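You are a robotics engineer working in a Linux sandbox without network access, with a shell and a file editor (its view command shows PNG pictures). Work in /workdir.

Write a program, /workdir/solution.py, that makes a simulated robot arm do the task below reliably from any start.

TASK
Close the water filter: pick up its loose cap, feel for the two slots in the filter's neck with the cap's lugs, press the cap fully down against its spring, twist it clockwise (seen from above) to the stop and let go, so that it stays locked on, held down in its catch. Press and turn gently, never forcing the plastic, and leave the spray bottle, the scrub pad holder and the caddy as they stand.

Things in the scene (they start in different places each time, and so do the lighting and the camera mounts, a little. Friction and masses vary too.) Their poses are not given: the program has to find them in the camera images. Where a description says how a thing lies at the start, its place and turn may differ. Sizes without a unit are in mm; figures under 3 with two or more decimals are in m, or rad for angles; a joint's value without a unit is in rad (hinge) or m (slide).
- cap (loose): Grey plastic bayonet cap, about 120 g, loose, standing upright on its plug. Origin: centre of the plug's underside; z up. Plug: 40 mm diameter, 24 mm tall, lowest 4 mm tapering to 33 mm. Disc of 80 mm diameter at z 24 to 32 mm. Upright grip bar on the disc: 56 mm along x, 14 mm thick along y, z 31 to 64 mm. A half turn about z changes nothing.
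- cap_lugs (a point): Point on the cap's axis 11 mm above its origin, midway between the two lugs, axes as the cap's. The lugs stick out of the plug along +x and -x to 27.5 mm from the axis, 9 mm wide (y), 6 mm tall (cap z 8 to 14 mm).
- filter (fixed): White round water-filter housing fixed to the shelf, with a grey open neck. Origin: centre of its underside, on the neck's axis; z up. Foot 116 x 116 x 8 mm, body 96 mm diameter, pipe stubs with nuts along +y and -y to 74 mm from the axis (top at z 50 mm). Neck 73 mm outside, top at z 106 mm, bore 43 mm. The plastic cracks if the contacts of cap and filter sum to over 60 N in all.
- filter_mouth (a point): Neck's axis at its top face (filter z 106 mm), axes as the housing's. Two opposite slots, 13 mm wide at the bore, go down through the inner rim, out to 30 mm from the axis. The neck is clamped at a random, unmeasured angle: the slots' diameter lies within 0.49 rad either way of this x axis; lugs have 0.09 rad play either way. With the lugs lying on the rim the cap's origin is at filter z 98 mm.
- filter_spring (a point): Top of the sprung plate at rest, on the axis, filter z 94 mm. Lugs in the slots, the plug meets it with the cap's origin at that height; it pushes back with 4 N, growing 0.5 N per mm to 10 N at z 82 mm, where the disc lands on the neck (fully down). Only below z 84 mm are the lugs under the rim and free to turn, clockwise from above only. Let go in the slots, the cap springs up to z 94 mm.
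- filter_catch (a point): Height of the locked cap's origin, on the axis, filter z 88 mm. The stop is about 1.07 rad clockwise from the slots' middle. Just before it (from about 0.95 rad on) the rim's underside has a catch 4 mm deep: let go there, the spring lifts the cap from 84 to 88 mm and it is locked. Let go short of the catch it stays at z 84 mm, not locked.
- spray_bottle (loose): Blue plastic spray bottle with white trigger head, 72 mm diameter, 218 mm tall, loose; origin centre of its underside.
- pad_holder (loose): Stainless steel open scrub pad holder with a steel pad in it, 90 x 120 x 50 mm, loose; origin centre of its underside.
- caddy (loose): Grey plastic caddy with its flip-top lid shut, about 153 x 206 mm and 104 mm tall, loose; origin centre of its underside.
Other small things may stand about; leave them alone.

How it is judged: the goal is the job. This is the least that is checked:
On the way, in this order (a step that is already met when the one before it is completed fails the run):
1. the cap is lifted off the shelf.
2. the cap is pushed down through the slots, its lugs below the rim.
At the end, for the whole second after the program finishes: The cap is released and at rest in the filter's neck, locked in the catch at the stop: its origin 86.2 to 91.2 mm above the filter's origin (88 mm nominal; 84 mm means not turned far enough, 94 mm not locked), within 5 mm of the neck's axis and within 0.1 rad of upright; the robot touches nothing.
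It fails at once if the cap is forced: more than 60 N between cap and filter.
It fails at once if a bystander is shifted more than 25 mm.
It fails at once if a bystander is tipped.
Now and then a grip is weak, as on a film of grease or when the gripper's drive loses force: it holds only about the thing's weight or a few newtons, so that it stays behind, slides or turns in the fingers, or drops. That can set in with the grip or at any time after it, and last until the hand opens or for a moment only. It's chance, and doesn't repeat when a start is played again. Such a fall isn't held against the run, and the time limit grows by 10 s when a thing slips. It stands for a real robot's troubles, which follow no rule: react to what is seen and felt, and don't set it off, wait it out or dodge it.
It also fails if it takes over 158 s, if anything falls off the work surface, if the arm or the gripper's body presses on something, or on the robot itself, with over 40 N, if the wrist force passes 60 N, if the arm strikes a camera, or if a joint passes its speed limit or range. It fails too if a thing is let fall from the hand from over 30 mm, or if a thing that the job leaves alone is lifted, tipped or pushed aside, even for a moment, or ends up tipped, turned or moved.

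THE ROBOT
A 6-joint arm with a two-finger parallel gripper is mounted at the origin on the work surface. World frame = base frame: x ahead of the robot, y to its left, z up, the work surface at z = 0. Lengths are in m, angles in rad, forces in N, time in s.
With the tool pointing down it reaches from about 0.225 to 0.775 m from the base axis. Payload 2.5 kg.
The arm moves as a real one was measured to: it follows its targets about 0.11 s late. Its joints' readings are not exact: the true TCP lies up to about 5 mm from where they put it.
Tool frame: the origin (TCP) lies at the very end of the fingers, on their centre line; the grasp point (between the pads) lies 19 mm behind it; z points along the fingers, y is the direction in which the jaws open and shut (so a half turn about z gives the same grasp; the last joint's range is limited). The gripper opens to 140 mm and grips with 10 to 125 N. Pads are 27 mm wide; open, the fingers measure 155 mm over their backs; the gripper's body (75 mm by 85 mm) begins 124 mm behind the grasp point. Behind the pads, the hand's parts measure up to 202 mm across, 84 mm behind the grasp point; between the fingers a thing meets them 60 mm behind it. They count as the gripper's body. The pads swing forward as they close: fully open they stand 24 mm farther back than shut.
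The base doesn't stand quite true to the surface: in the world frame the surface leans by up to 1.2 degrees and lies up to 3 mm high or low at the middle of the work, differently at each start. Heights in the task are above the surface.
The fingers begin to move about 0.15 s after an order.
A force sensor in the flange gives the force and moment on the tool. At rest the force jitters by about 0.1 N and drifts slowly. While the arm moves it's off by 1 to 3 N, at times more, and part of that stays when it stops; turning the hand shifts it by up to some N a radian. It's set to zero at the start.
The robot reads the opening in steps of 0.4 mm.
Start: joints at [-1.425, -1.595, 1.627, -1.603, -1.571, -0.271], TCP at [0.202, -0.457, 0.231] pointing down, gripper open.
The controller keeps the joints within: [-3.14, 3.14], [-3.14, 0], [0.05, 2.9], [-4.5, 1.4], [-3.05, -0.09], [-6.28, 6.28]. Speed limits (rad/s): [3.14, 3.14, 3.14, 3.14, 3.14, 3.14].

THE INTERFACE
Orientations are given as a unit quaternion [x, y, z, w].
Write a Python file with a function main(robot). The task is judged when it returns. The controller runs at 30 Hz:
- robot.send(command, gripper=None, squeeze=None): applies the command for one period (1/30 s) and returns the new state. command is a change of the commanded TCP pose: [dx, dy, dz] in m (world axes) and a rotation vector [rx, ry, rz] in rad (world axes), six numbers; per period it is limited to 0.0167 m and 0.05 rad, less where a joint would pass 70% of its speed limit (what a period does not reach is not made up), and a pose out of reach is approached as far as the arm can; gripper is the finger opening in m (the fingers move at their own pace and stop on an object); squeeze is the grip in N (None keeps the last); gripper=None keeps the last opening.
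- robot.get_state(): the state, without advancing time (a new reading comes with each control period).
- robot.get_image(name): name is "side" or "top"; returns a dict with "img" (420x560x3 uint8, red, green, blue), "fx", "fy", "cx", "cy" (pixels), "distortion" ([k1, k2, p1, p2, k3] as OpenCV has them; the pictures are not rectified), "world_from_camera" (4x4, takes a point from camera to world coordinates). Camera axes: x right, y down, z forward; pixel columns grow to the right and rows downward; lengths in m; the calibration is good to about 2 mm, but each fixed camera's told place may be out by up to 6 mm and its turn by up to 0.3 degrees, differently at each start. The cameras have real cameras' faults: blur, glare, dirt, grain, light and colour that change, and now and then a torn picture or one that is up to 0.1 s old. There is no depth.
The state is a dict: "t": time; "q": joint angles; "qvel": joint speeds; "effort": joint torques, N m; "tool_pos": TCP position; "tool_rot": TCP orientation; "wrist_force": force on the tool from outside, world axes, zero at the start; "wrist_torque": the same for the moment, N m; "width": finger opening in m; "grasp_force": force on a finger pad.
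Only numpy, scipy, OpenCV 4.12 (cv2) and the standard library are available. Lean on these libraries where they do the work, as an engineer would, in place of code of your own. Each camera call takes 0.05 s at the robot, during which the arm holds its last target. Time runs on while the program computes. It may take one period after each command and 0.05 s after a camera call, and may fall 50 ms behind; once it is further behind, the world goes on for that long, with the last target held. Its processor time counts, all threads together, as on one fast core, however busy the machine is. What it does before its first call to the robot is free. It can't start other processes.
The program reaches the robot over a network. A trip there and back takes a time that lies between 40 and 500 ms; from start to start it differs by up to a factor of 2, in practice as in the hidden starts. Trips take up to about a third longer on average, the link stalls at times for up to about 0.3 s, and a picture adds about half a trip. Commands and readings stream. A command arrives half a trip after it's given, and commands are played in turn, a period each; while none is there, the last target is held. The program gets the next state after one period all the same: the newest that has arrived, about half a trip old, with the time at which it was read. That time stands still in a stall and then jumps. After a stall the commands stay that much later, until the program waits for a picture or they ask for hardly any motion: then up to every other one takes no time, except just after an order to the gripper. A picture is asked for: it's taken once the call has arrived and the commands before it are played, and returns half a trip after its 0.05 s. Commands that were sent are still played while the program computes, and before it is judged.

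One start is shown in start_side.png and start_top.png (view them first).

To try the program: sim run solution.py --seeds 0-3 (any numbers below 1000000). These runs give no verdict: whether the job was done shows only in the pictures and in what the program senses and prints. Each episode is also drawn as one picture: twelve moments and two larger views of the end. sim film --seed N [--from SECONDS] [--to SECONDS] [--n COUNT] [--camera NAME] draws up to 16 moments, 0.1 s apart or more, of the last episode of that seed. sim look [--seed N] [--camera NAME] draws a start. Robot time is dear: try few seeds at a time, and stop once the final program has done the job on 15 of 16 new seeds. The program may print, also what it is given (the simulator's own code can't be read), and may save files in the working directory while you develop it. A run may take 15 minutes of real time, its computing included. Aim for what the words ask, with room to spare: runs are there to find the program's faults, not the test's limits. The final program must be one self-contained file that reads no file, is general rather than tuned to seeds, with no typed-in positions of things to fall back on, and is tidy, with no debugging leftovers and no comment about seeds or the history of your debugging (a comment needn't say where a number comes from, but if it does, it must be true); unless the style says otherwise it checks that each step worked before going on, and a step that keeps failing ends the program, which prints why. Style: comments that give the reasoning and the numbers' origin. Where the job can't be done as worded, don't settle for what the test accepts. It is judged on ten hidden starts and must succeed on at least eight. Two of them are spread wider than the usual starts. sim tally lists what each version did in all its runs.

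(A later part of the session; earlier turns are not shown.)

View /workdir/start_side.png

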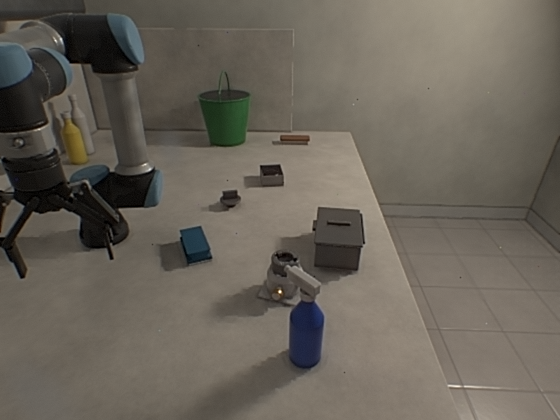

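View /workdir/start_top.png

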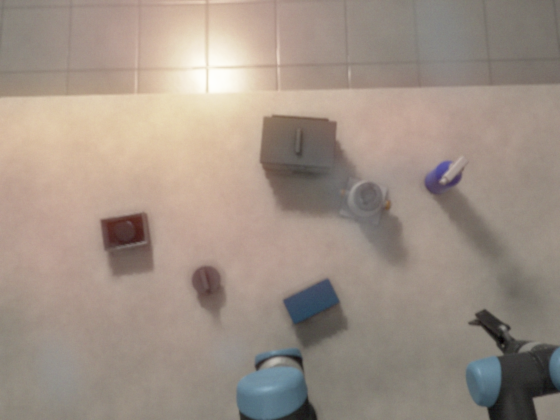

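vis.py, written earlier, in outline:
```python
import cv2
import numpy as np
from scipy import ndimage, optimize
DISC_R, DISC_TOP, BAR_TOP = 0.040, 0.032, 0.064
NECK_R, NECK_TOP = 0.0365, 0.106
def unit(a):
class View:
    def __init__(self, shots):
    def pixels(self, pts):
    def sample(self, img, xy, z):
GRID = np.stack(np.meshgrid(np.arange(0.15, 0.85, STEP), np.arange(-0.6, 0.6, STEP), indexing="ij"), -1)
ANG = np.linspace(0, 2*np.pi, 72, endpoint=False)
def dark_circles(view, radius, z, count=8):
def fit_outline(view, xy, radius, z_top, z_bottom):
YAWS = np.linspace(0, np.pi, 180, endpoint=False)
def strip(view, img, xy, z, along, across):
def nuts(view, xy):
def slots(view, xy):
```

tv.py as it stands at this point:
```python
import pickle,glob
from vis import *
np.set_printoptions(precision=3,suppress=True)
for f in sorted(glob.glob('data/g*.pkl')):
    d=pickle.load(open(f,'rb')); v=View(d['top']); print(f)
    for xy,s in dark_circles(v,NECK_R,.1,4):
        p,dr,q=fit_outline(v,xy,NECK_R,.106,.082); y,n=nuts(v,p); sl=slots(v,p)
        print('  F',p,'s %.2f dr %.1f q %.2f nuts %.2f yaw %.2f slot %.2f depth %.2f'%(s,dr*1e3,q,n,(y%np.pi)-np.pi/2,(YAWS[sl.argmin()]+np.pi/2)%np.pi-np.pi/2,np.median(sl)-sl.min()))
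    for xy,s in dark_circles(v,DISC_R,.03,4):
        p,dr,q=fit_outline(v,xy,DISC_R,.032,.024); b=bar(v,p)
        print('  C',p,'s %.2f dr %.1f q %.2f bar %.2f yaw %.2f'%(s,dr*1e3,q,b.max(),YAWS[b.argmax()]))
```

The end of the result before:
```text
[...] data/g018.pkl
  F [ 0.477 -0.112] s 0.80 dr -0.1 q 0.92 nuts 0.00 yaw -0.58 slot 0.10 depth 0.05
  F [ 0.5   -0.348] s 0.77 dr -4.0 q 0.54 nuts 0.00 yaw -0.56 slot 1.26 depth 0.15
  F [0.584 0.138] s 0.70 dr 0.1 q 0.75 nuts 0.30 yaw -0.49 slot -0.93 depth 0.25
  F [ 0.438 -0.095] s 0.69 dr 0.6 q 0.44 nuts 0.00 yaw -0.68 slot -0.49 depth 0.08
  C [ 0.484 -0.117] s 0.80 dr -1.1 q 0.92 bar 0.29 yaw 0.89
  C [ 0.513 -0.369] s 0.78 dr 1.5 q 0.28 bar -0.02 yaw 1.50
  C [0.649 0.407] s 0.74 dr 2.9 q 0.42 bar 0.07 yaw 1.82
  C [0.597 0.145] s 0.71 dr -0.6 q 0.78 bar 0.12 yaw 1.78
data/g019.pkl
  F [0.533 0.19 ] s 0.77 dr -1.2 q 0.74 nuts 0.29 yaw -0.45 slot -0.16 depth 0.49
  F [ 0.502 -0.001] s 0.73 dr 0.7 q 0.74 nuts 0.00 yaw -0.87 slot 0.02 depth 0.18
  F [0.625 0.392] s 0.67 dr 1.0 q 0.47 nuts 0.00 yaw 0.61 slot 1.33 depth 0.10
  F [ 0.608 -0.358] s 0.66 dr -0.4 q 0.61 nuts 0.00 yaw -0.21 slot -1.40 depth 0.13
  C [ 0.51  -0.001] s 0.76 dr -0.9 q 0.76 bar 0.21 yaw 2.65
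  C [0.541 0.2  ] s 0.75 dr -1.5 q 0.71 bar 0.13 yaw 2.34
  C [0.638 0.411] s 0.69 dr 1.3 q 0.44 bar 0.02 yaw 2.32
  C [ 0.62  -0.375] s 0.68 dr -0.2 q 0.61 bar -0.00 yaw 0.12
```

```bash
cd /workdir; cat >> vis.py <<'E'

def cap_silhouette(view, origin, yaw):
    """outline pixels and outward normals"""
    def ring(r, *zs):
        return [(*(r * u), z) for u in unit(ANG[::3]) for z in zs]
    parts = [ring(0.020, 0.002, 0.024), ring(DISC_R, 0.024, DISC_TOP),
             [(*(a * unit(yaw) + b * unit(yaw + np.pi / 2)), z)
              for a in (-0.028, 0.028) for b in (-0.007, 0.007) for z in (DISC_TOP, BAR_TOP)]]
    corner = view.pixels(origin) - 40
    mask = np.zeros((320, 320), np.uint8)
    for part in parts:
        px = (view.pixels(origin + np.array(part)) - corner) * 4
        cv2.fillConvexPoly(mask, cv2.convexHull(px.round().astype(np.int32)), 255)
    line = max(cv2.findContours(mask, cv2.RETR_EXTERNAL, cv2.CHAIN_APPROX_NONE)[0], key=len)[:, 0]
    tangent = (np.roll(line, -3, 0) - np.roll(line, 3, 0))[::3].astype(float)
    normal = tangent[:, ::-1] * [-1, 1] / (np.linalg.norm(tangent, axis=1, keepdims=True) + 1e-9)
    return line[::3] / 4 + corner, normal

def side_scores(view, xy, yaws):
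    gy, gx = np.gradient(cv2.GaussianBlur(view.grey, (0, 0), 0.7))
    norm = np.hypot(gx, gy) + 0.04
    shifts = np.mgrid[-7:7.1:0.7, -7:7.1:0.7].reshape(2, -1).T
    out = []
    for yaw in yaws:
        px, n = cap_silhouette(view, np.r_[xy, 0], yaw)
        at = (px + shifts[:, None]).astype(np.float32)
        s = sum(cv2.remap(g / norm, at, None, cv2.INTER_LINEAR) @ k for g, k in zip((gx, gy), n.T)) / len(px)
        out.append(s.max())
    return np.array(out)
E
cat > tv.py <<'E'
import pickle,glob,time
from vis import *
np.set_printoptions(precision=3,suppress=True)
for f in sorted(glob.glob('data/g*.pkl')):
    d=pickle.load(open(f,'rb')); v=View(d['top']); w=View(d['side']); t0=time.time()
    F=max([fit_outline(v,xy,NECK_R,.106,.082)[0] for xy,s in dark_circles(v,NECK_R,.1,10)],key=lambda p:nuts(v,p)[1])
    res=[]
    for xy,s in dark_circles(v,DISC_R,.03,14):
        if np.linalg.norm(xy-F)<.08: continue
        p,dr,q=fit_outline(v,xy,DISC_R,.032,.024); b=bar(v,p)
        ys=YAWS[::10]; ss=side_scores(w,p,ys)
        res.append((s+q+2*min(b.max(),.2)+2*ss.max()-abs(dr+.0008)*100,p,s,dr*1e3,q,b.max(),YAWS[b.argmax()],ss.max(),ys[ss.argmax()]))
    res.sort(key=lambda r:-r[0]); print(f,F,round(time.time()-t0,2))
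    for r in res[:3]: print('  %.2f %s s %.2f dr %.1f q %.2f bar %.2f yaw %.2f side %.2f yaw %.2f'%r)
E
python3 tv.py
```

```text
data/g000.pkl [ 0.453 -0.114] 0.47
  2.83 [0.599 0.239] s 0.60 dr -0.2 q 0.68 bar 0.08 yaw 0.07 side 0.72 yaw 0.17
  2.02 [ 0.644 -0.449] s 0.56 dr -2.1 q 0.38 bar 0.20 yaw 2.53 side 0.41 yaw 0.00
  1.91 [0.556 0.233] s 0.44 dr -1.0 q 0.54 bar 0.00 yaw 2.27 side 0.47 yaw 2.09
data/g001.pkl [0.603 0.162] 0.49
  3.65 [ 0.531 -0.156] s 0.78 dr -1.2 q 0.93 bar 0.24 yaw 0.65 side 0.79 yaw 0.70
  1.89 [ 0.516 -0.119] s 0.73 dr -1.1 q 0.54 bar -0.01 yaw 1.57 side 0.34 yaw 2.09
  1.89 [ 0.624 -0.451] s 0.64 dr -4.1 q 0.62 bar 0.01 yaw 0.44 side 0.46 yaw 2.79
data/g002.pkl [ 0.407 -0.235] 0.52
  3.46 [0.532 0.224] s 0.76 dr -1.0 q 0.81 bar 0.24 yaw 2.58 side 0.76 yaw 2.44
  2.18 [0.489 0.228] s 0.59 dr -1.4 q 0.46 bar 0.03 yaw 1.83 side 0.57 yaw 1.75
  2.07 [0.564 0.414] s 0.74 dr 2.9 q 0.44 bar 0.13 yaw 2.27 side 0.50 yaw 0.35
data/g003.pkl [0.516 0.113] 0.5
  3.04 [ 0.471 -0.11 ] s 0.74 dr -0.5 q 0.78 bar 0.24 yaw 2.44 side 0.58 yaw 2.44
  2.03 [ 0.557 -0.372] s 0.70 dr -2.7 q 0.57 bar -0.01 yaw 3.09 side 0.49 yaw 2.62
  1.97 [0.641 0.403] s 0.73 dr 2.5 q 0.35 bar 0.17 yaw 1.94 side 0.44 yaw 0.35
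data/g004.pkl [0.512 0.025] 0.52
  1.82 [ 0.625 -0.016] s 0.52 dr 0.3 q 0.42 bar -0.01 yaw 2.86 side 0.51 yaw 1.05
  1.81 [0.641 0.398] s 0.71 dr 3.1 q 0.44 bar 0.08 yaw 1.83 side 0.45 yaw 2.79
  1.74 [ 0.66  -0.021] s 0.48 dr -4.8 q 0.49 bar 0.03 yaw 1.20 side 0.56 yaw 2.09
data/g005.pkl [ 0.499 -0.143] 0.46
  3.67 [0.529 0.253] s 0.80 dr -1.3 q 0.93 bar 0.19 yaw 1.38 side 0.81 yaw 1.40
  1.98 [ 0.692 -0.431] s 0.67 dr -4.8 q 0.81 bar 0.04 yaw 1.12 side 0.41 yaw 0.87
  1.93 [0.488 0.254] s 0.65 dr -2.2 q 0.44 bar 0.02 yaw 1.47 side 0.46 yaw 1.05
data/g006.pkl [ 0.507 -0.074] 0.48
  3.64 [0.562 0.184] s 0.81 dr -0.9 q 0.89 bar 0.24 yaw 1.54 side 0.77 yaw 1.57
  2.29 [0.525 0.16 ] s 0.67 dr -1.6 q 0.51 bar 0.04 yaw 2.08 side 0.56 yaw 1.05
  2.06 [ 0.53  -0.445] s 0.54 dr -3.9 q 0.75 bar 0.10 yaw 0.16 side 0.44 yaw 2.62
data/g007.pkl [0.494 0.183] 0.52
  3.51 [ 0.53 -0.02] s 0.80 dr -1.3 q 0.86 bar 0.26 yaw 1.97 side 0.75 yaw 1.92
  2.35 [ 0.487 -0.027] s 0.70 dr -1.0 q 0.51 bar 0.06 yaw 1.75 side 0.51 yaw 1.05
  2.00 [0.605 0.362] s 0.44 dr 1.1 q 0.32 bar 0.22 yaw 0.51 side 0.51 yaw 0.17
data/g008.pkl [ 0.529 -0.18 ] 0.46
  3.60 [0.539 0.17 ] s 0.77 dr -0.9 q 0.82 bar 0.27 yaw 2.55 side 0.81 yaw 2.44
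  2.10 [0.492 0.163] s 0.64 dr -1.6 q 0.38 bar 0.09 yaw 1.54 side 0.50 yaw 1.57
  1.92 [0.633 0.413] s 0.76 dr 2.8 q 0.42 bar 0.06 yaw 2.16 side 0.49 yaw 1.57
data/g009.pkl [0.453 0.164] 0.51
  3.11 [ 0.622 -0.152] s 0.77 dr -0.8 q 0.76 bar 0.26 yaw 0.79 side 0.59 yaw 0.87
  2.08 [0.669 0.443] s 0.75 dr 1.5 q 0.42 bar 0.10 yaw 1.76 side 0.47 yaw 0.17
  2.05 [ 0.583 -0.139] s 0.70 dr -1.9 q 0.40 bar 0.01 yaw 0.47 side 0.52 yaw 0.87
data/g010.pkl [ 0.384 -0.157] 0.5
  3.64 [0.405 0.264] s 0.81 dr -1.4 q 0.99 bar 0.16 yaw 1.36 side 0.79 yaw 1.40
  2.01 [0.362 0.273] s 0.60 dr -1.4 q 0.42 bar 0.09 yaw 1.29 side 0.44 yaw 1.22
  1.94 [ 0.516 -0.398] s 0.48 dr -2.5 q 0.57 bar 0.11 yaw 2.93 side 0.43 yaw 2.79
data/g011.pkl [ 0.613 -0.255] 0.5
  3.15 [0.469 0.148] s 0.70 dr 0.1 q 0.68 bar 0.15 yaw 0.05 side 0.78 yaw 0.00
  2.14 [0.428 0.145] s 0.57 dr -1.1 q 0.50 bar -0.03 yaw 1.36 side 0.57 yaw 1.92
  1.93 [0.665 0.471] s 0.58 dr -0.0 q 0.39 bar 0.05 yaw 1.55 side 0.47 yaw 0.35
data/g012.pkl [0.57  0.176] 0.52
  3.32 [ 0.587 -0.132] s 0.81 dr -1.2 q 0.90 bar 0.31 yaw 0.17 side 0.63 yaw 0.17
  2.20 [ 0.554 -0.1  ] s 0.70 dr -2.4 q 0.43 bar 0.04 yaw 0.77 side 0.57 yaw 0.17
  1.99 [ 0.447 -0.389] s 0.47 dr -2.9 q 0.61 bar 0.11 yaw 2.88 side 0.45 yaw 2.97
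data/g013.pkl [0.407 0.21 ] 0.5
  3.05 [ 0.593 -0.006] s 0.72 dr -0.2 q 0.69 bar 0.10 yaw 2.60 side 0.74 yaw 2.44
  2.51 [0.564 0.005] s 0.60 dr -1.4 q 0.51 bar -0.02 yaw 2.95 side 0.74 yaw 2.44
  2.08 [0.633 0.405] s 0.80 dr 0.8 q 0.42 bar 0.03 yaw 0.82 side 0.48 yaw 1.57
data/g014.pkl [0.631 0.225] 0.5
  2.69 [ 0.648 -0.238] s 0.74 dr -0.8 q 0.74 bar 0.20 yaw 0.73 side 0.41 yaw 2.27
  2.06 [ 0.628 -0.396] s 0.58 dr -0.3 q 0.61 bar -0.01 yaw 3.11 side 0.47 yaw 2.62
  2.03 [0.57  0.383] s 0.72 dr 1.8 q 0.50 bar 0.07 yaw 1.99 side 0.46 yaw 2.97
data/g015.pkl [ 0.612 -0.177] 0.48
  3.47 [0.493 0.148] s 0.81 dr -1.0 q 0.83 bar 0.27 yaw 1.15 side 0.72 yaw 1.22
  2.14 [0.464 0.17 ] s 0.63 dr -5.2 q 0.56 bar 0.01 yaw 1.38 side 0.69 yaw 1.22
  2.00 [0.456 0.417] s 0.83 dr -4.9 q 0.72 bar 0.04 yaw 2.60 side 0.38 yaw 2.79
data/g016.pkl [0.548 0.007] 0.49
  3.13 [ 0.593 -0.182] s 0.68 dr -0.2 q 0.76 bar 0.19 yaw 2.18 side 0.69 yaw 2.09
  2.21 [ 0.57  -0.163] s 0.61 dr -1.1 q 0.40 bar 0.02 yaw 2.71 side 0.59 yaw 1.57
  2.16 [0.666 0.449] s 0.78 dr 0.4 q 0.46 bar 0.07 yaw 1.71 side 0.46 yaw 1.57
data/g017.pkl [ 0.637 -0.207] 0.46
  3.80 [0.455 0.08 ] s 0.84 dr -1.2 q 0.99 bar 0.28 yaw 2.46 side 0.81 yaw 2.44
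  2.04 [0.635 0.368] s 0.66 dr -0.5 q 0.33 bar 0.07 yaw 2.30 side 0.47 yaw 0.17
  1.87 [0.415 0.068] s 0.64 dr -3.9 q 0.47 bar 0.08 yaw 1.83 side 0.45 yaw 1.40
data/g018.pkl [0.584 0.138] 0.49
  2.95 [ 0.484 -0.117] s 0.80 dr -1.1 q 0.92 bar 0.29 yaw 0.89 side 0.43 yaw 1.05
  1.84 [0.649 0.407] s 0.74 dr 2.9 q 0.42 bar 0.07 yaw 1.82 side 0.45 yaw 0.17
  1.70 [ 0.513 -0.369] s 0.78 dr 1.5 q 0.28 bar -0.02 yaw 1.50 side 0.46 yaw 2.62
data/g019.pkl [0.533 0.19 ] 0.48
  3.49 [ 0.51  -0.001] s 0.76 dr -0.9 q 0.76 bar 0.21 yaw 2.65 side 0.79 yaw 2.62
  2.17 [ 0.475 -0.   ] s 0.62 dr -2.9 q 0.53 bar -0.02 yaw 0.40 side 0.63 yaw 1.92
  1.99 [0.633 0.392] s 0.43 dr 0.0 q 0.36 bar 0.20 yaw 3.09 side 0.44 yaw 2.79
```

```bash
cd /workdir; cat > t2.py <<'E'
import pickle
from vis import *
rows=[]
for f,c in (('004',(.652,-.034)),('014',(.648,-.238)),('000',(.599,.239)),('013',(.593,-.006))):
    d=pickle.load(open(f'data/g{f}.pkl','rb')); v=View(d['top']); w=View(d['side'])
    G=np.stack(np.meshgrid(np.arange(-.1,.1,.0005),np.arange(-.1,.1,.0005),indexing='ij'),-1)+c
    r=[]
    for x in (v,w):
        g=x.sample(x.grey,G,.03); r.append((g-g.min())/np.ptp(g)*255)
    rows.append(np.vstack(r))
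    print([(p.round(3),round(float(s),2)) for p,s in dark_circles(v,DISC_R,.03,60) if np.linalg.norm(p-c)<.05])
cv2.imwrite('pics/z.png',np.hstack(rows))
E
python3 t2.py
```

View /workdir/pics/z.png

```text
[(array([ 0.62 , -0.014]), 0.52), (array([ 0.658, -0.02 ]), 0.48), (array([ 0.698, -0.018]), 0.22)]
[(array([ 0.616, -0.222]), 0.76), (array([ 0.646, -0.236]), 0.74)]
[(array([0.596, 0.238]), 0.6), (array([0.556, 0.232]), 0.44)]
[(array([ 0.59 , -0.006]), 0.72), (array([0.564, 0.006]), 0.6)]
[ WARN:0@0.624] global loadsave.cpp:1063 imwrite_ Unsupported depth image for selected encoder is fallbacked to CV_8U.
```

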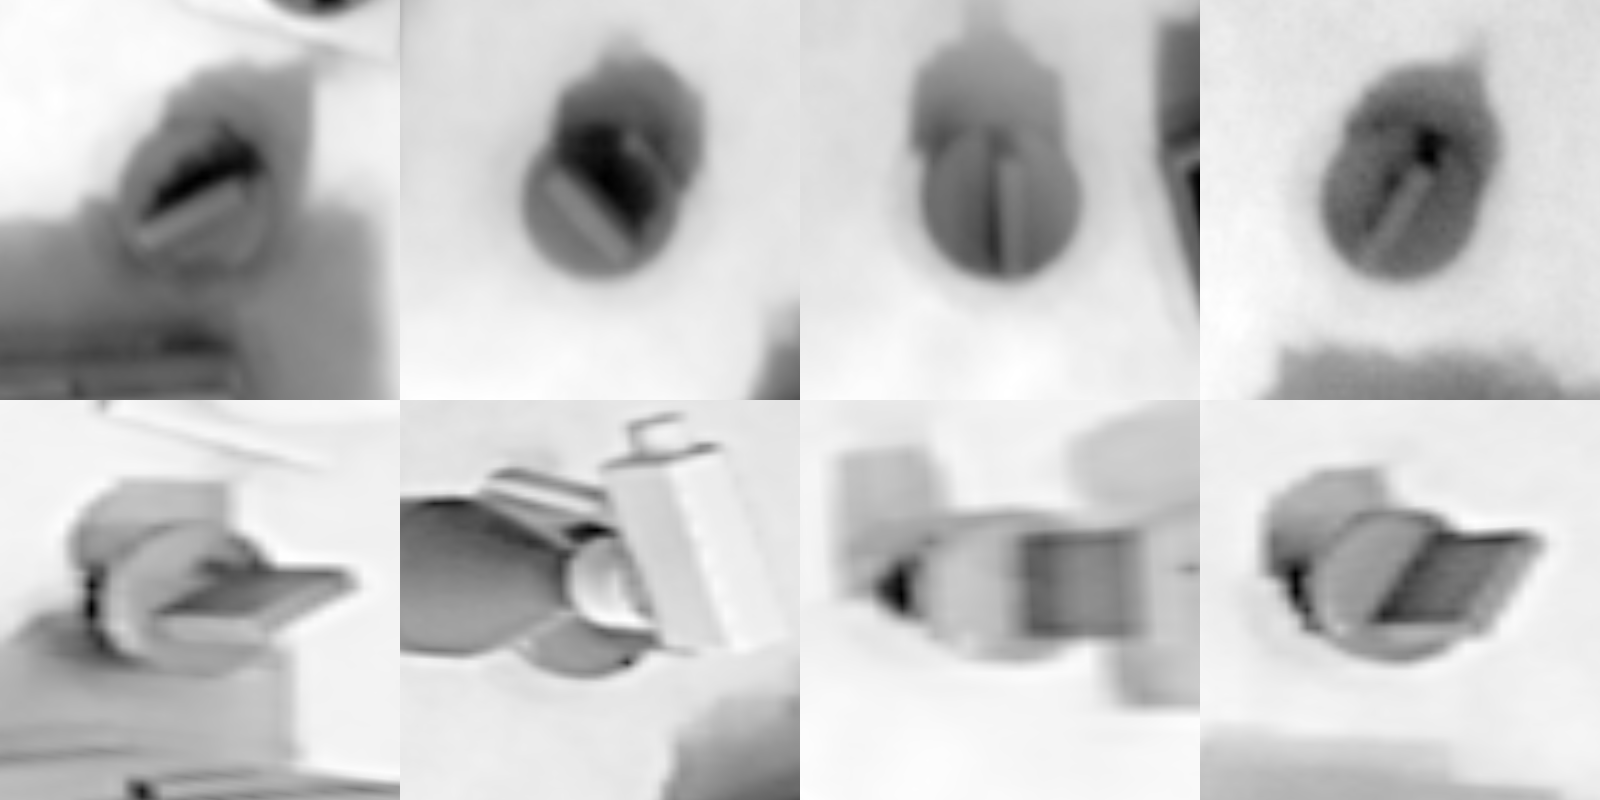

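```bash
cd /workdir; cat > vis.py <<'E'
import cv2
import numpy as np
from scipy import ndimage, optimize

# ---- Geometry from the task description (m, rad) ----
DISC_R, DISC_BOTTOM, DISC_TOP = 0.040, 0.024, 0.032
BAR_HALF_LENGTH, BAR_HALF_WIDTH, BAR_TOP = 0.028, 0.007, 0.064
NECK_R, NECK_TOP = 0.0365, 0.106
SLOT_RANGE = 0.49

def unit(angle):
    return np.stack([np.cos(angle), np.sin(angle)], -1)


def wrap_half(angle):
    """Cap, slots and jaws all repeat every half turn: fold an angle into +-pi/2."""
    return (angle + np.pi / 2) % np.pi - np.pi / 2


# ------------------------------------------------------------------ vision
CELL = 0.002  # a little finer than a top-camera pixel on the shelf (2.8 mm)
GRID = np.stack(np.meshgrid(np.arange(0.15, 0.82, CELL), np.arange(-0.6, 0.6, CELL), indexing="ij"), -1)
ROUND = unit(np.linspace(0, 2 * np.pi, 72, endpoint=False))
YAWS = np.linspace(0, np.pi, 180, endpoint=False)


class View:
    """Several pictures of one camera, merged, that can be sampled at world points."""

    def __init__(self, shots):
        self.cam = shots[0]
        self.axes, self.eye = self.cam["world_from_camera"][:3, :3], self.cam["world_from_camera"][:3, 3]
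        # The median removes torn frames; logarithms make contrasts independent of the light.
        rgb = np.median(np.array([s["img"] for s in shots], np.float32), axis=0) + 8.0
        self.grey = np.log(rgb.mean(2))
        self.yellow = np.log(rgb[..., :2].mean(2) / rgb[..., 2])

    def pixels(self, points):
        c = (points - self.eye) @ self.axes
        xy = c[..., :2] / c[..., 2:]
        k1, k2 = self.cam["distortion"][:2]  # the other coefficients are zero on both cameras
        r2 = (xy ** 2).sum(-1, keepdims=True)
        return xy * (1 + r2 * (k1 + k2 * r2)) * [self.cam["fx"], self.cam["fy"]] + [self.cam["cx"], self.cam["cy"]]

    def sample(self, image, xy, z):
        z = np.broadcast_to(z, xy.shape[:-1])[..., None]
        uv = self.pixels(np.concatenate([xy, z], -1))
        return ndimage.map_coordinates(image, [uv[..., 1], uv[..., 0]], order=1, mode="nearest")

    def edge_field(self, z):
        """Brightness gradient on the plane at height z, saturated so that faint edges count too."""
        gx, gy = np.gradient(cv2.GaussianBlur(self.sample(self.grey, GRID, z), (0, 0), 0.8))
        norm = np.hypot(gx, gy) + 0.015
        return gx / norm, gy / norm


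def bar_edges(yaw):
    """Points round the bar's top face and their normals towards the bright side (inwards)."""
    long_side, short_side = np.linspace(-0.024, 0.024, 16), np.linspace(-0.003, 0.003, 4)
    edges = [(a, s * BAR_HALF_WIDTH, 0, -s) for s in (1, -1) for a in long_side]
    edges += [(s * BAR_HALF_LENGTH, b, -s, 0) for s in (1, -1) for b in short_side]
    edges, axes = np.array(edges), unit(np.array([yaw, yaw + np.pi / 2]))
    return edges[:, :2] @ axes, edges[:, 2:] @ axes


def match_edges(field, points, normals):
    """For each grid cell, how well the gradients follow the normals of an outline centred there."""
    half = int(np.abs(points).max() / CELL) + 3
    kernel = np.zeros((2 * half + 1, 2 * half + 1, 2), np.float32)
    np.add.at(kernel, tuple((points / CELL + half).round().astype(int).T), normals / len(points))
    return sum(cv2.filter2D(g, -1, np.ascontiguousarray(kernel[..., i])) for i, g in enumerate(field))


def peaks(score, count):
    cells = np.argwhere(score == ndimage.maximum_filter(score, 11))
    return [tuple(c) for c in cells[np.argsort(-score[tuple(cells.T)])[:count]]]


def fit_edges(view, xy, yaw, outline):
    """Refine a pose to a fraction of a pixel; also returns the share of edge points that fit."""
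    steps = np.arange(-0.006, 0.0061, 0.0004)
    for _ in range(3):
        points, normals, z = outline(xy, yaw)
        rays = view.sample(view.grey, xy + points[:, None] + normals[:, None] * steps[:, None], z[:, None])
        slope = ndimage.gaussian_filter1d(rays, 2.5, axis=1, order=1, mode="nearest")
        found = steps[slope.argmax(1)]
        weight = np.clip(slope.max(1) / (abs(np.median(slope.max(1))) + 1e-9), 0, 1)
        lever = points[:, 0] * normals[:, 1] - points[:, 1] * normals[:, 0]
        # Unknowns: shift, turn (as arc length at 30 mm) and the blur's bias on all edges.
        model = np.c_[normals, lever / 0.03, np.ones(len(z))]
        p = optimize.least_squares(lambda p: np.r_[weight * (model @ p - found), 0.1 * p], np.zeros(4),
                                   loss="cauchy", f_scale=0.0007).x
        xy, yaw = xy + p[:2], yaw + p[2] / 0.03
    return xy, yaw, np.mean(np.abs(model @ p - found) < 0.0015)


def cylinder_edges(view, xy, radius, z_top, z_bottom):
    """An upright dark cylinder's outline is its bottom edge on the camera's side, else its top edge."""
    return radius * ROUND, ROUND, np.where(ROUND @ (view.eye[:2] - xy) > 0, z_bottom, z_top)


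def spokes(view, image, xy, z, along, across):
    """Mean of the image over a patch turned about xy, for each of YAWS."""
    a, c = (m.ravel()[:, None] for m in np.meshgrid(along, across))
    return view.sample(image, xy + unit(YAWS)[:, None] * a + unit(YAWS + np.pi / 2)[:, None] * c, z).mean(1)


def find_filter(top):
    """The neck is the dark circle with a brass nut on either side. Returns its xy and the slots' yaw."""
    best = (0, None, None)
    for cell in peaks(match_edges(top.edge_field(NECK_TOP), NECK_R * ROUND, ROUND), 15):
        # The grey neck rises about 24 mm from the white shoulder (seen in the side pictures).
        xy = fit_edges(top, GRID[cell], 0, lambda p, _: cylinder_edges(top, p, NECK_R, NECK_TOP, 0.082))[0]
        ends = [spokes(top, top.yellow, xy, 0.038, [s * 0.064, s * 0.068], [-0.004, 0, 0.004]) for s in (1, -1)]
        brass = np.minimum(*ends) - np.median(ends)
        if brass.max() > best[0]:
            best = (brass.max(), xy, YAWS[brass.argmax()] + np.pi / 2)
    contrast, xy, housing_yaw = best
    if contrast < 0.06:  # the filter gives 0.2 to 0.4, other round things 0.02 at most
        return None
    radii = np.array([0.023, 0.025, 0.027])
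    shade = spokes(top, top.grey, xy, NECK_TOP, np.r_[radii, -radii], np.linspace(-0.005, 0.005, 5))
    shade[np.abs(wrap_half(YAWS - housing_yaw)) > SLOT_RANGE + 0.15] = np.inf
    return xy, wrap_half(YAWS[shade.argmin()])


def side_match(side, xy, yaw):
    """How well an upright cap's silhouette fits the side picture, within the calibrations' slack."""
    def drum(radius, *heights):
        return [(*(radius * u), z) for u in ROUND[::3] for z in heights]

    bar = [(*(a * BAR_HALF_LENGTH * unit(yaw) + b * BAR_HALF_WIDTH * unit(yaw + np.pi / 2)), z)
           for a in (-1, 1) for b in (-1, 1) for z in (DISC_TOP, BAR_TOP)]
    origin = np.r_[xy, 0]
    corner, zoom = side.pixels(origin) - 40, 4
    mask = np.zeros((80 * zoom, 80 * zoom), np.uint8)
    for part in (drum(0.020, 0.002, DISC_BOTTOM), drum(DISC_R, DISC_BOTTOM, DISC_TOP), bar):
        px = (side.pixels(origin + np.array(part)) - corner) * zoom
        cv2.fillConvexPoly(mask, cv2.convexHull(px.round().astype(np.int32)), 255)
    line = max(cv2.findContours(mask, cv2.RETR_EXTERNAL, cv2.CHAIN_APPROX_NONE)[0], key=len)[:, 0]
    tangent = (np.roll(line, -3, 0) - np.roll(line, 3, 0))[::3].astype(float)
    normals = tangent[:, ::-1] * [-1, 1] / (np.linalg.norm(tangent, axis=1, keepdims=True) + 1e-9)
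    shifts = np.mgrid[-7:7.1:0.7, -7:7.1:0.7].reshape(2, -1).T
    at = (line[::3] / zoom + corner + shifts[:, None]).astype(np.float32)
    gy, gx = np.gradient(cv2.GaussianBlur(side.grey, (0, 0), 0.7))
    norm = np.hypot(gx, gy) + 0.04
    score = sum(cv2.remap(g / norm, at, None, cv2.INTER_LINEAR) @ n for g, n in zip((gx, gy), normals.T))
    return score.max() / len(normals)


def find_cap(top, side, neck_xy, dbg=False):
    """The upright cap is a dark disc with a lighter bar on it. Returns its xy and the bar's yaw."""
    def outline(xy, yaw):
        points, normals = bar_edges(yaw)
        bar = (points, normals, np.full(len(points), BAR_TOP))
        return map(np.concatenate, zip(cylinder_edges(top, xy, DISC_R, DISC_TOP, DISC_BOTTOM), bar))

    yaws, field = YAWS[::8], top.edge_field(BAR_TOP)
    bars = np.array([match_edges(field, *bar_edges(yaw)) for yaw in yaws])
    score = bars.max(0) + match_edges(top.edge_field(DISC_TOP), DISC_R * ROUND, ROUND)
    score[np.linalg.norm(GRID - neck_xy, axis=-1) < 0.07] = 0
    candidates = []
    for cell in peaks(score, 10):
        xy, yaw, share = fit_edges(top, GRID[cell], yaws[bars[(slice(None), *cell)].argmax()], outline)
        sm=side_match(side, xy, yaw)
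        candidates.append((score[cell] + share + sm, xy, yaw, score[cell], share, sm))
    candidates.sort(key=lambda c:-c[0])
    return candidates
E
cat > tv.py <<'E'
import pickle,glob,time
from vis import *
np.set_printoptions(precision=4,suppress=True)
tiles=[]
for f in sorted(glob.glob('data/g*.pkl')):
    d=pickle.load(open(f,'rb')); v=View(d['top']); w=View(d['side']); t0=time.process_time()
    F,sy=find_filter(v); res=find_cap(v,w,F)
    print(f,F,'%.2f'%sy,round(time.process_time()-t0,2),'  %.2f %s yaw %.2f top %.2f q %.2f side %.2f'%res[0],'| next %.2f'%res[1][0], round(np.linalg.norm(res[0][1]-res[1][1]),3))
    G=np.stack(np.meshgrid(np.arange(-.06,.06,.0005),np.arange(-.06,.06,.0005),indexing='ij'),-1)
    r=[]
    for c,z,R,y in((F,.106,NECK_R,sy),(res[0][1],.032,DISC_R,res[0][2])):
        g=v.sample(v.grey,G+c,z); g=cv2.cvtColor(((g-g.min())/np.ptp(g)*255).astype('u1'),cv2.COLOR_GRAY2BGR)
        for u in ROUND[::2]: cv2.circle(g,tuple((120+u*R/.0005).round().astype(int)),1,(0,0,255),-1)
        u=unit(y)[::-1]*60; cv2.line(g,tuple((120+u).astype(int)),tuple((120-u).astype(int)),(0,255,0),1); r.append(g)
    tiles.append(np.hstack(r))
tiles=tiles[-20:]
cv2.imwrite('pics/z.png',np.vstack([np.hstack(tiles[i:i+4]) for i in range(0,20,4)]))
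E
python3 tv.py
```

View /workdir/pics/z.png

```text
data/g000.pkl [ 0.4532 -0.1139] -0.21 0.72   2.34 [0.5983 0.2394] yaw 0.03 top 1.01 q 0.61 side 0.72 | next 1.76 0.122
data/g001.pkl [0.6029 0.1618] 0.07 0.65   3.02 [ 0.5316 -0.1567] yaw 0.70 top 1.44 q 0.79 side 0.79 | next 1.89 0.53
data/g002.pkl [ 0.4075 -0.2354] -0.38 0.67   2.86 [0.5323 0.2236] yaw 2.60 top 1.36 q 0.76 side 0.74 | next 2.05 0.193
data/g003.pkl [0.5155 0.1133] -0.28 0.66   2.71 [ 0.4715 -0.1097] yaw 2.44 top 1.32 q 0.80 side 0.58 | next 1.91 0.541
data/g004.pkl [0.5115 0.0251] 0.16 0.66   2.05 [ 0.6516 -0.0387] yaw 2.07 top 0.98 q 0.48 side 0.58 | next 1.77 0.438
data/g005.pkl [ 0.4992 -0.1429] -0.58 0.68   2.82 [0.5296 0.2529] yaw 1.43 top 1.25 q 0.76 side 0.81 | next 1.88 0.167
data/g006.pkl [ 0.5067 -0.0736] -0.51 0.71   3.01 [0.5623 0.1846] yaw 1.56 top 1.45 q 0.79 side 0.78 | next 1.87 0.243
data/g007.pkl [0.4941 0.1831] -0.37 0.69   3.01 [ 0.53   -0.0205] yaw 1.97 top 1.53 q 0.73 side 0.75 | next 1.87 0.445
data/g008.pkl [ 0.5288 -0.1805] 0.28 0.68   3.09 [0.5394 0.1704] yaw 2.52 top 1.49 q 0.79 side 0.80 | next 1.85 0.589
data/g009.pkl [0.4527 0.1644] 0.23 0.69   2.77 [ 0.6224 -0.1521] yaw 0.75 top 1.44 q 0.74 side 0.58 | next 1.81 0.541
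data/g010.pkl [ 0.3844 -0.1568] -0.47 0.7   2.95 [0.4056 0.2643] yaw 1.41 top 1.34 q 0.82 side 0.79 | next 1.84 0.177
data/g011.pkl [ 0.6134 -0.2549] -0.03 0.66   2.84 [0.4678 0.1483] yaw 0.05 top 1.33 q 0.73 side 0.79 | next 1.68 0.338
data/g012.pkl [0.5699 0.1759] -0.03 0.67   2.99 [ 0.5871 -0.1315] yaw 0.19 top 1.49 q 0.87 side 0.63 | next 1.86 0.583
data/g013.pkl [0.4072 0.2101] 0.14 0.67   2.56 [ 0.5931 -0.0063] yaw 2.57 top 1.16 q 0.66 side 0.74 | next 1.85 0.413
data/g014.pkl [0.6314 0.2248] 0.49 0.67   2.31 [ 0.6483 -0.2382] yaw 0.81 top 1.28 q 0.63 side 0.39 | next 1.92 0.626
data/g015.pkl [ 0.612  -0.1769] -0.12 0.67   2.97 [0.4932 0.1476] yaw 1.21 top 1.48 q 0.77 side 0.72 | next 2.18 0.27
data/g016.pkl [0.5478 0.0066] 0.05 0.69   2.67 [ 0.5928 -0.1816] yaw 2.20 top 1.26 q 0.74 side 0.67 | next 1.91 0.635
data/g017.pkl [ 0.6373 -0.2075] -0.61 0.66   3.18 [0.4544 0.0796] yaw 2.44 top 1.51 q 0.86 side 0.81 | next 1.82 0.277
data/g018.pkl [0.5841 0.1382] -0.93 0.66   2.79 [ 0.484  -0.1166] yaw 0.90 top 1.50 q 0.85 side 0.43 | next 1.85 0.549
data/g019.pkl [0.5327 0.1902] -0.17 0.67   2.84 [ 0.5096 -0.0006] yaw 2.66 top 1.35 q 0.70 side 0.79 | next 1.82 0.431
```

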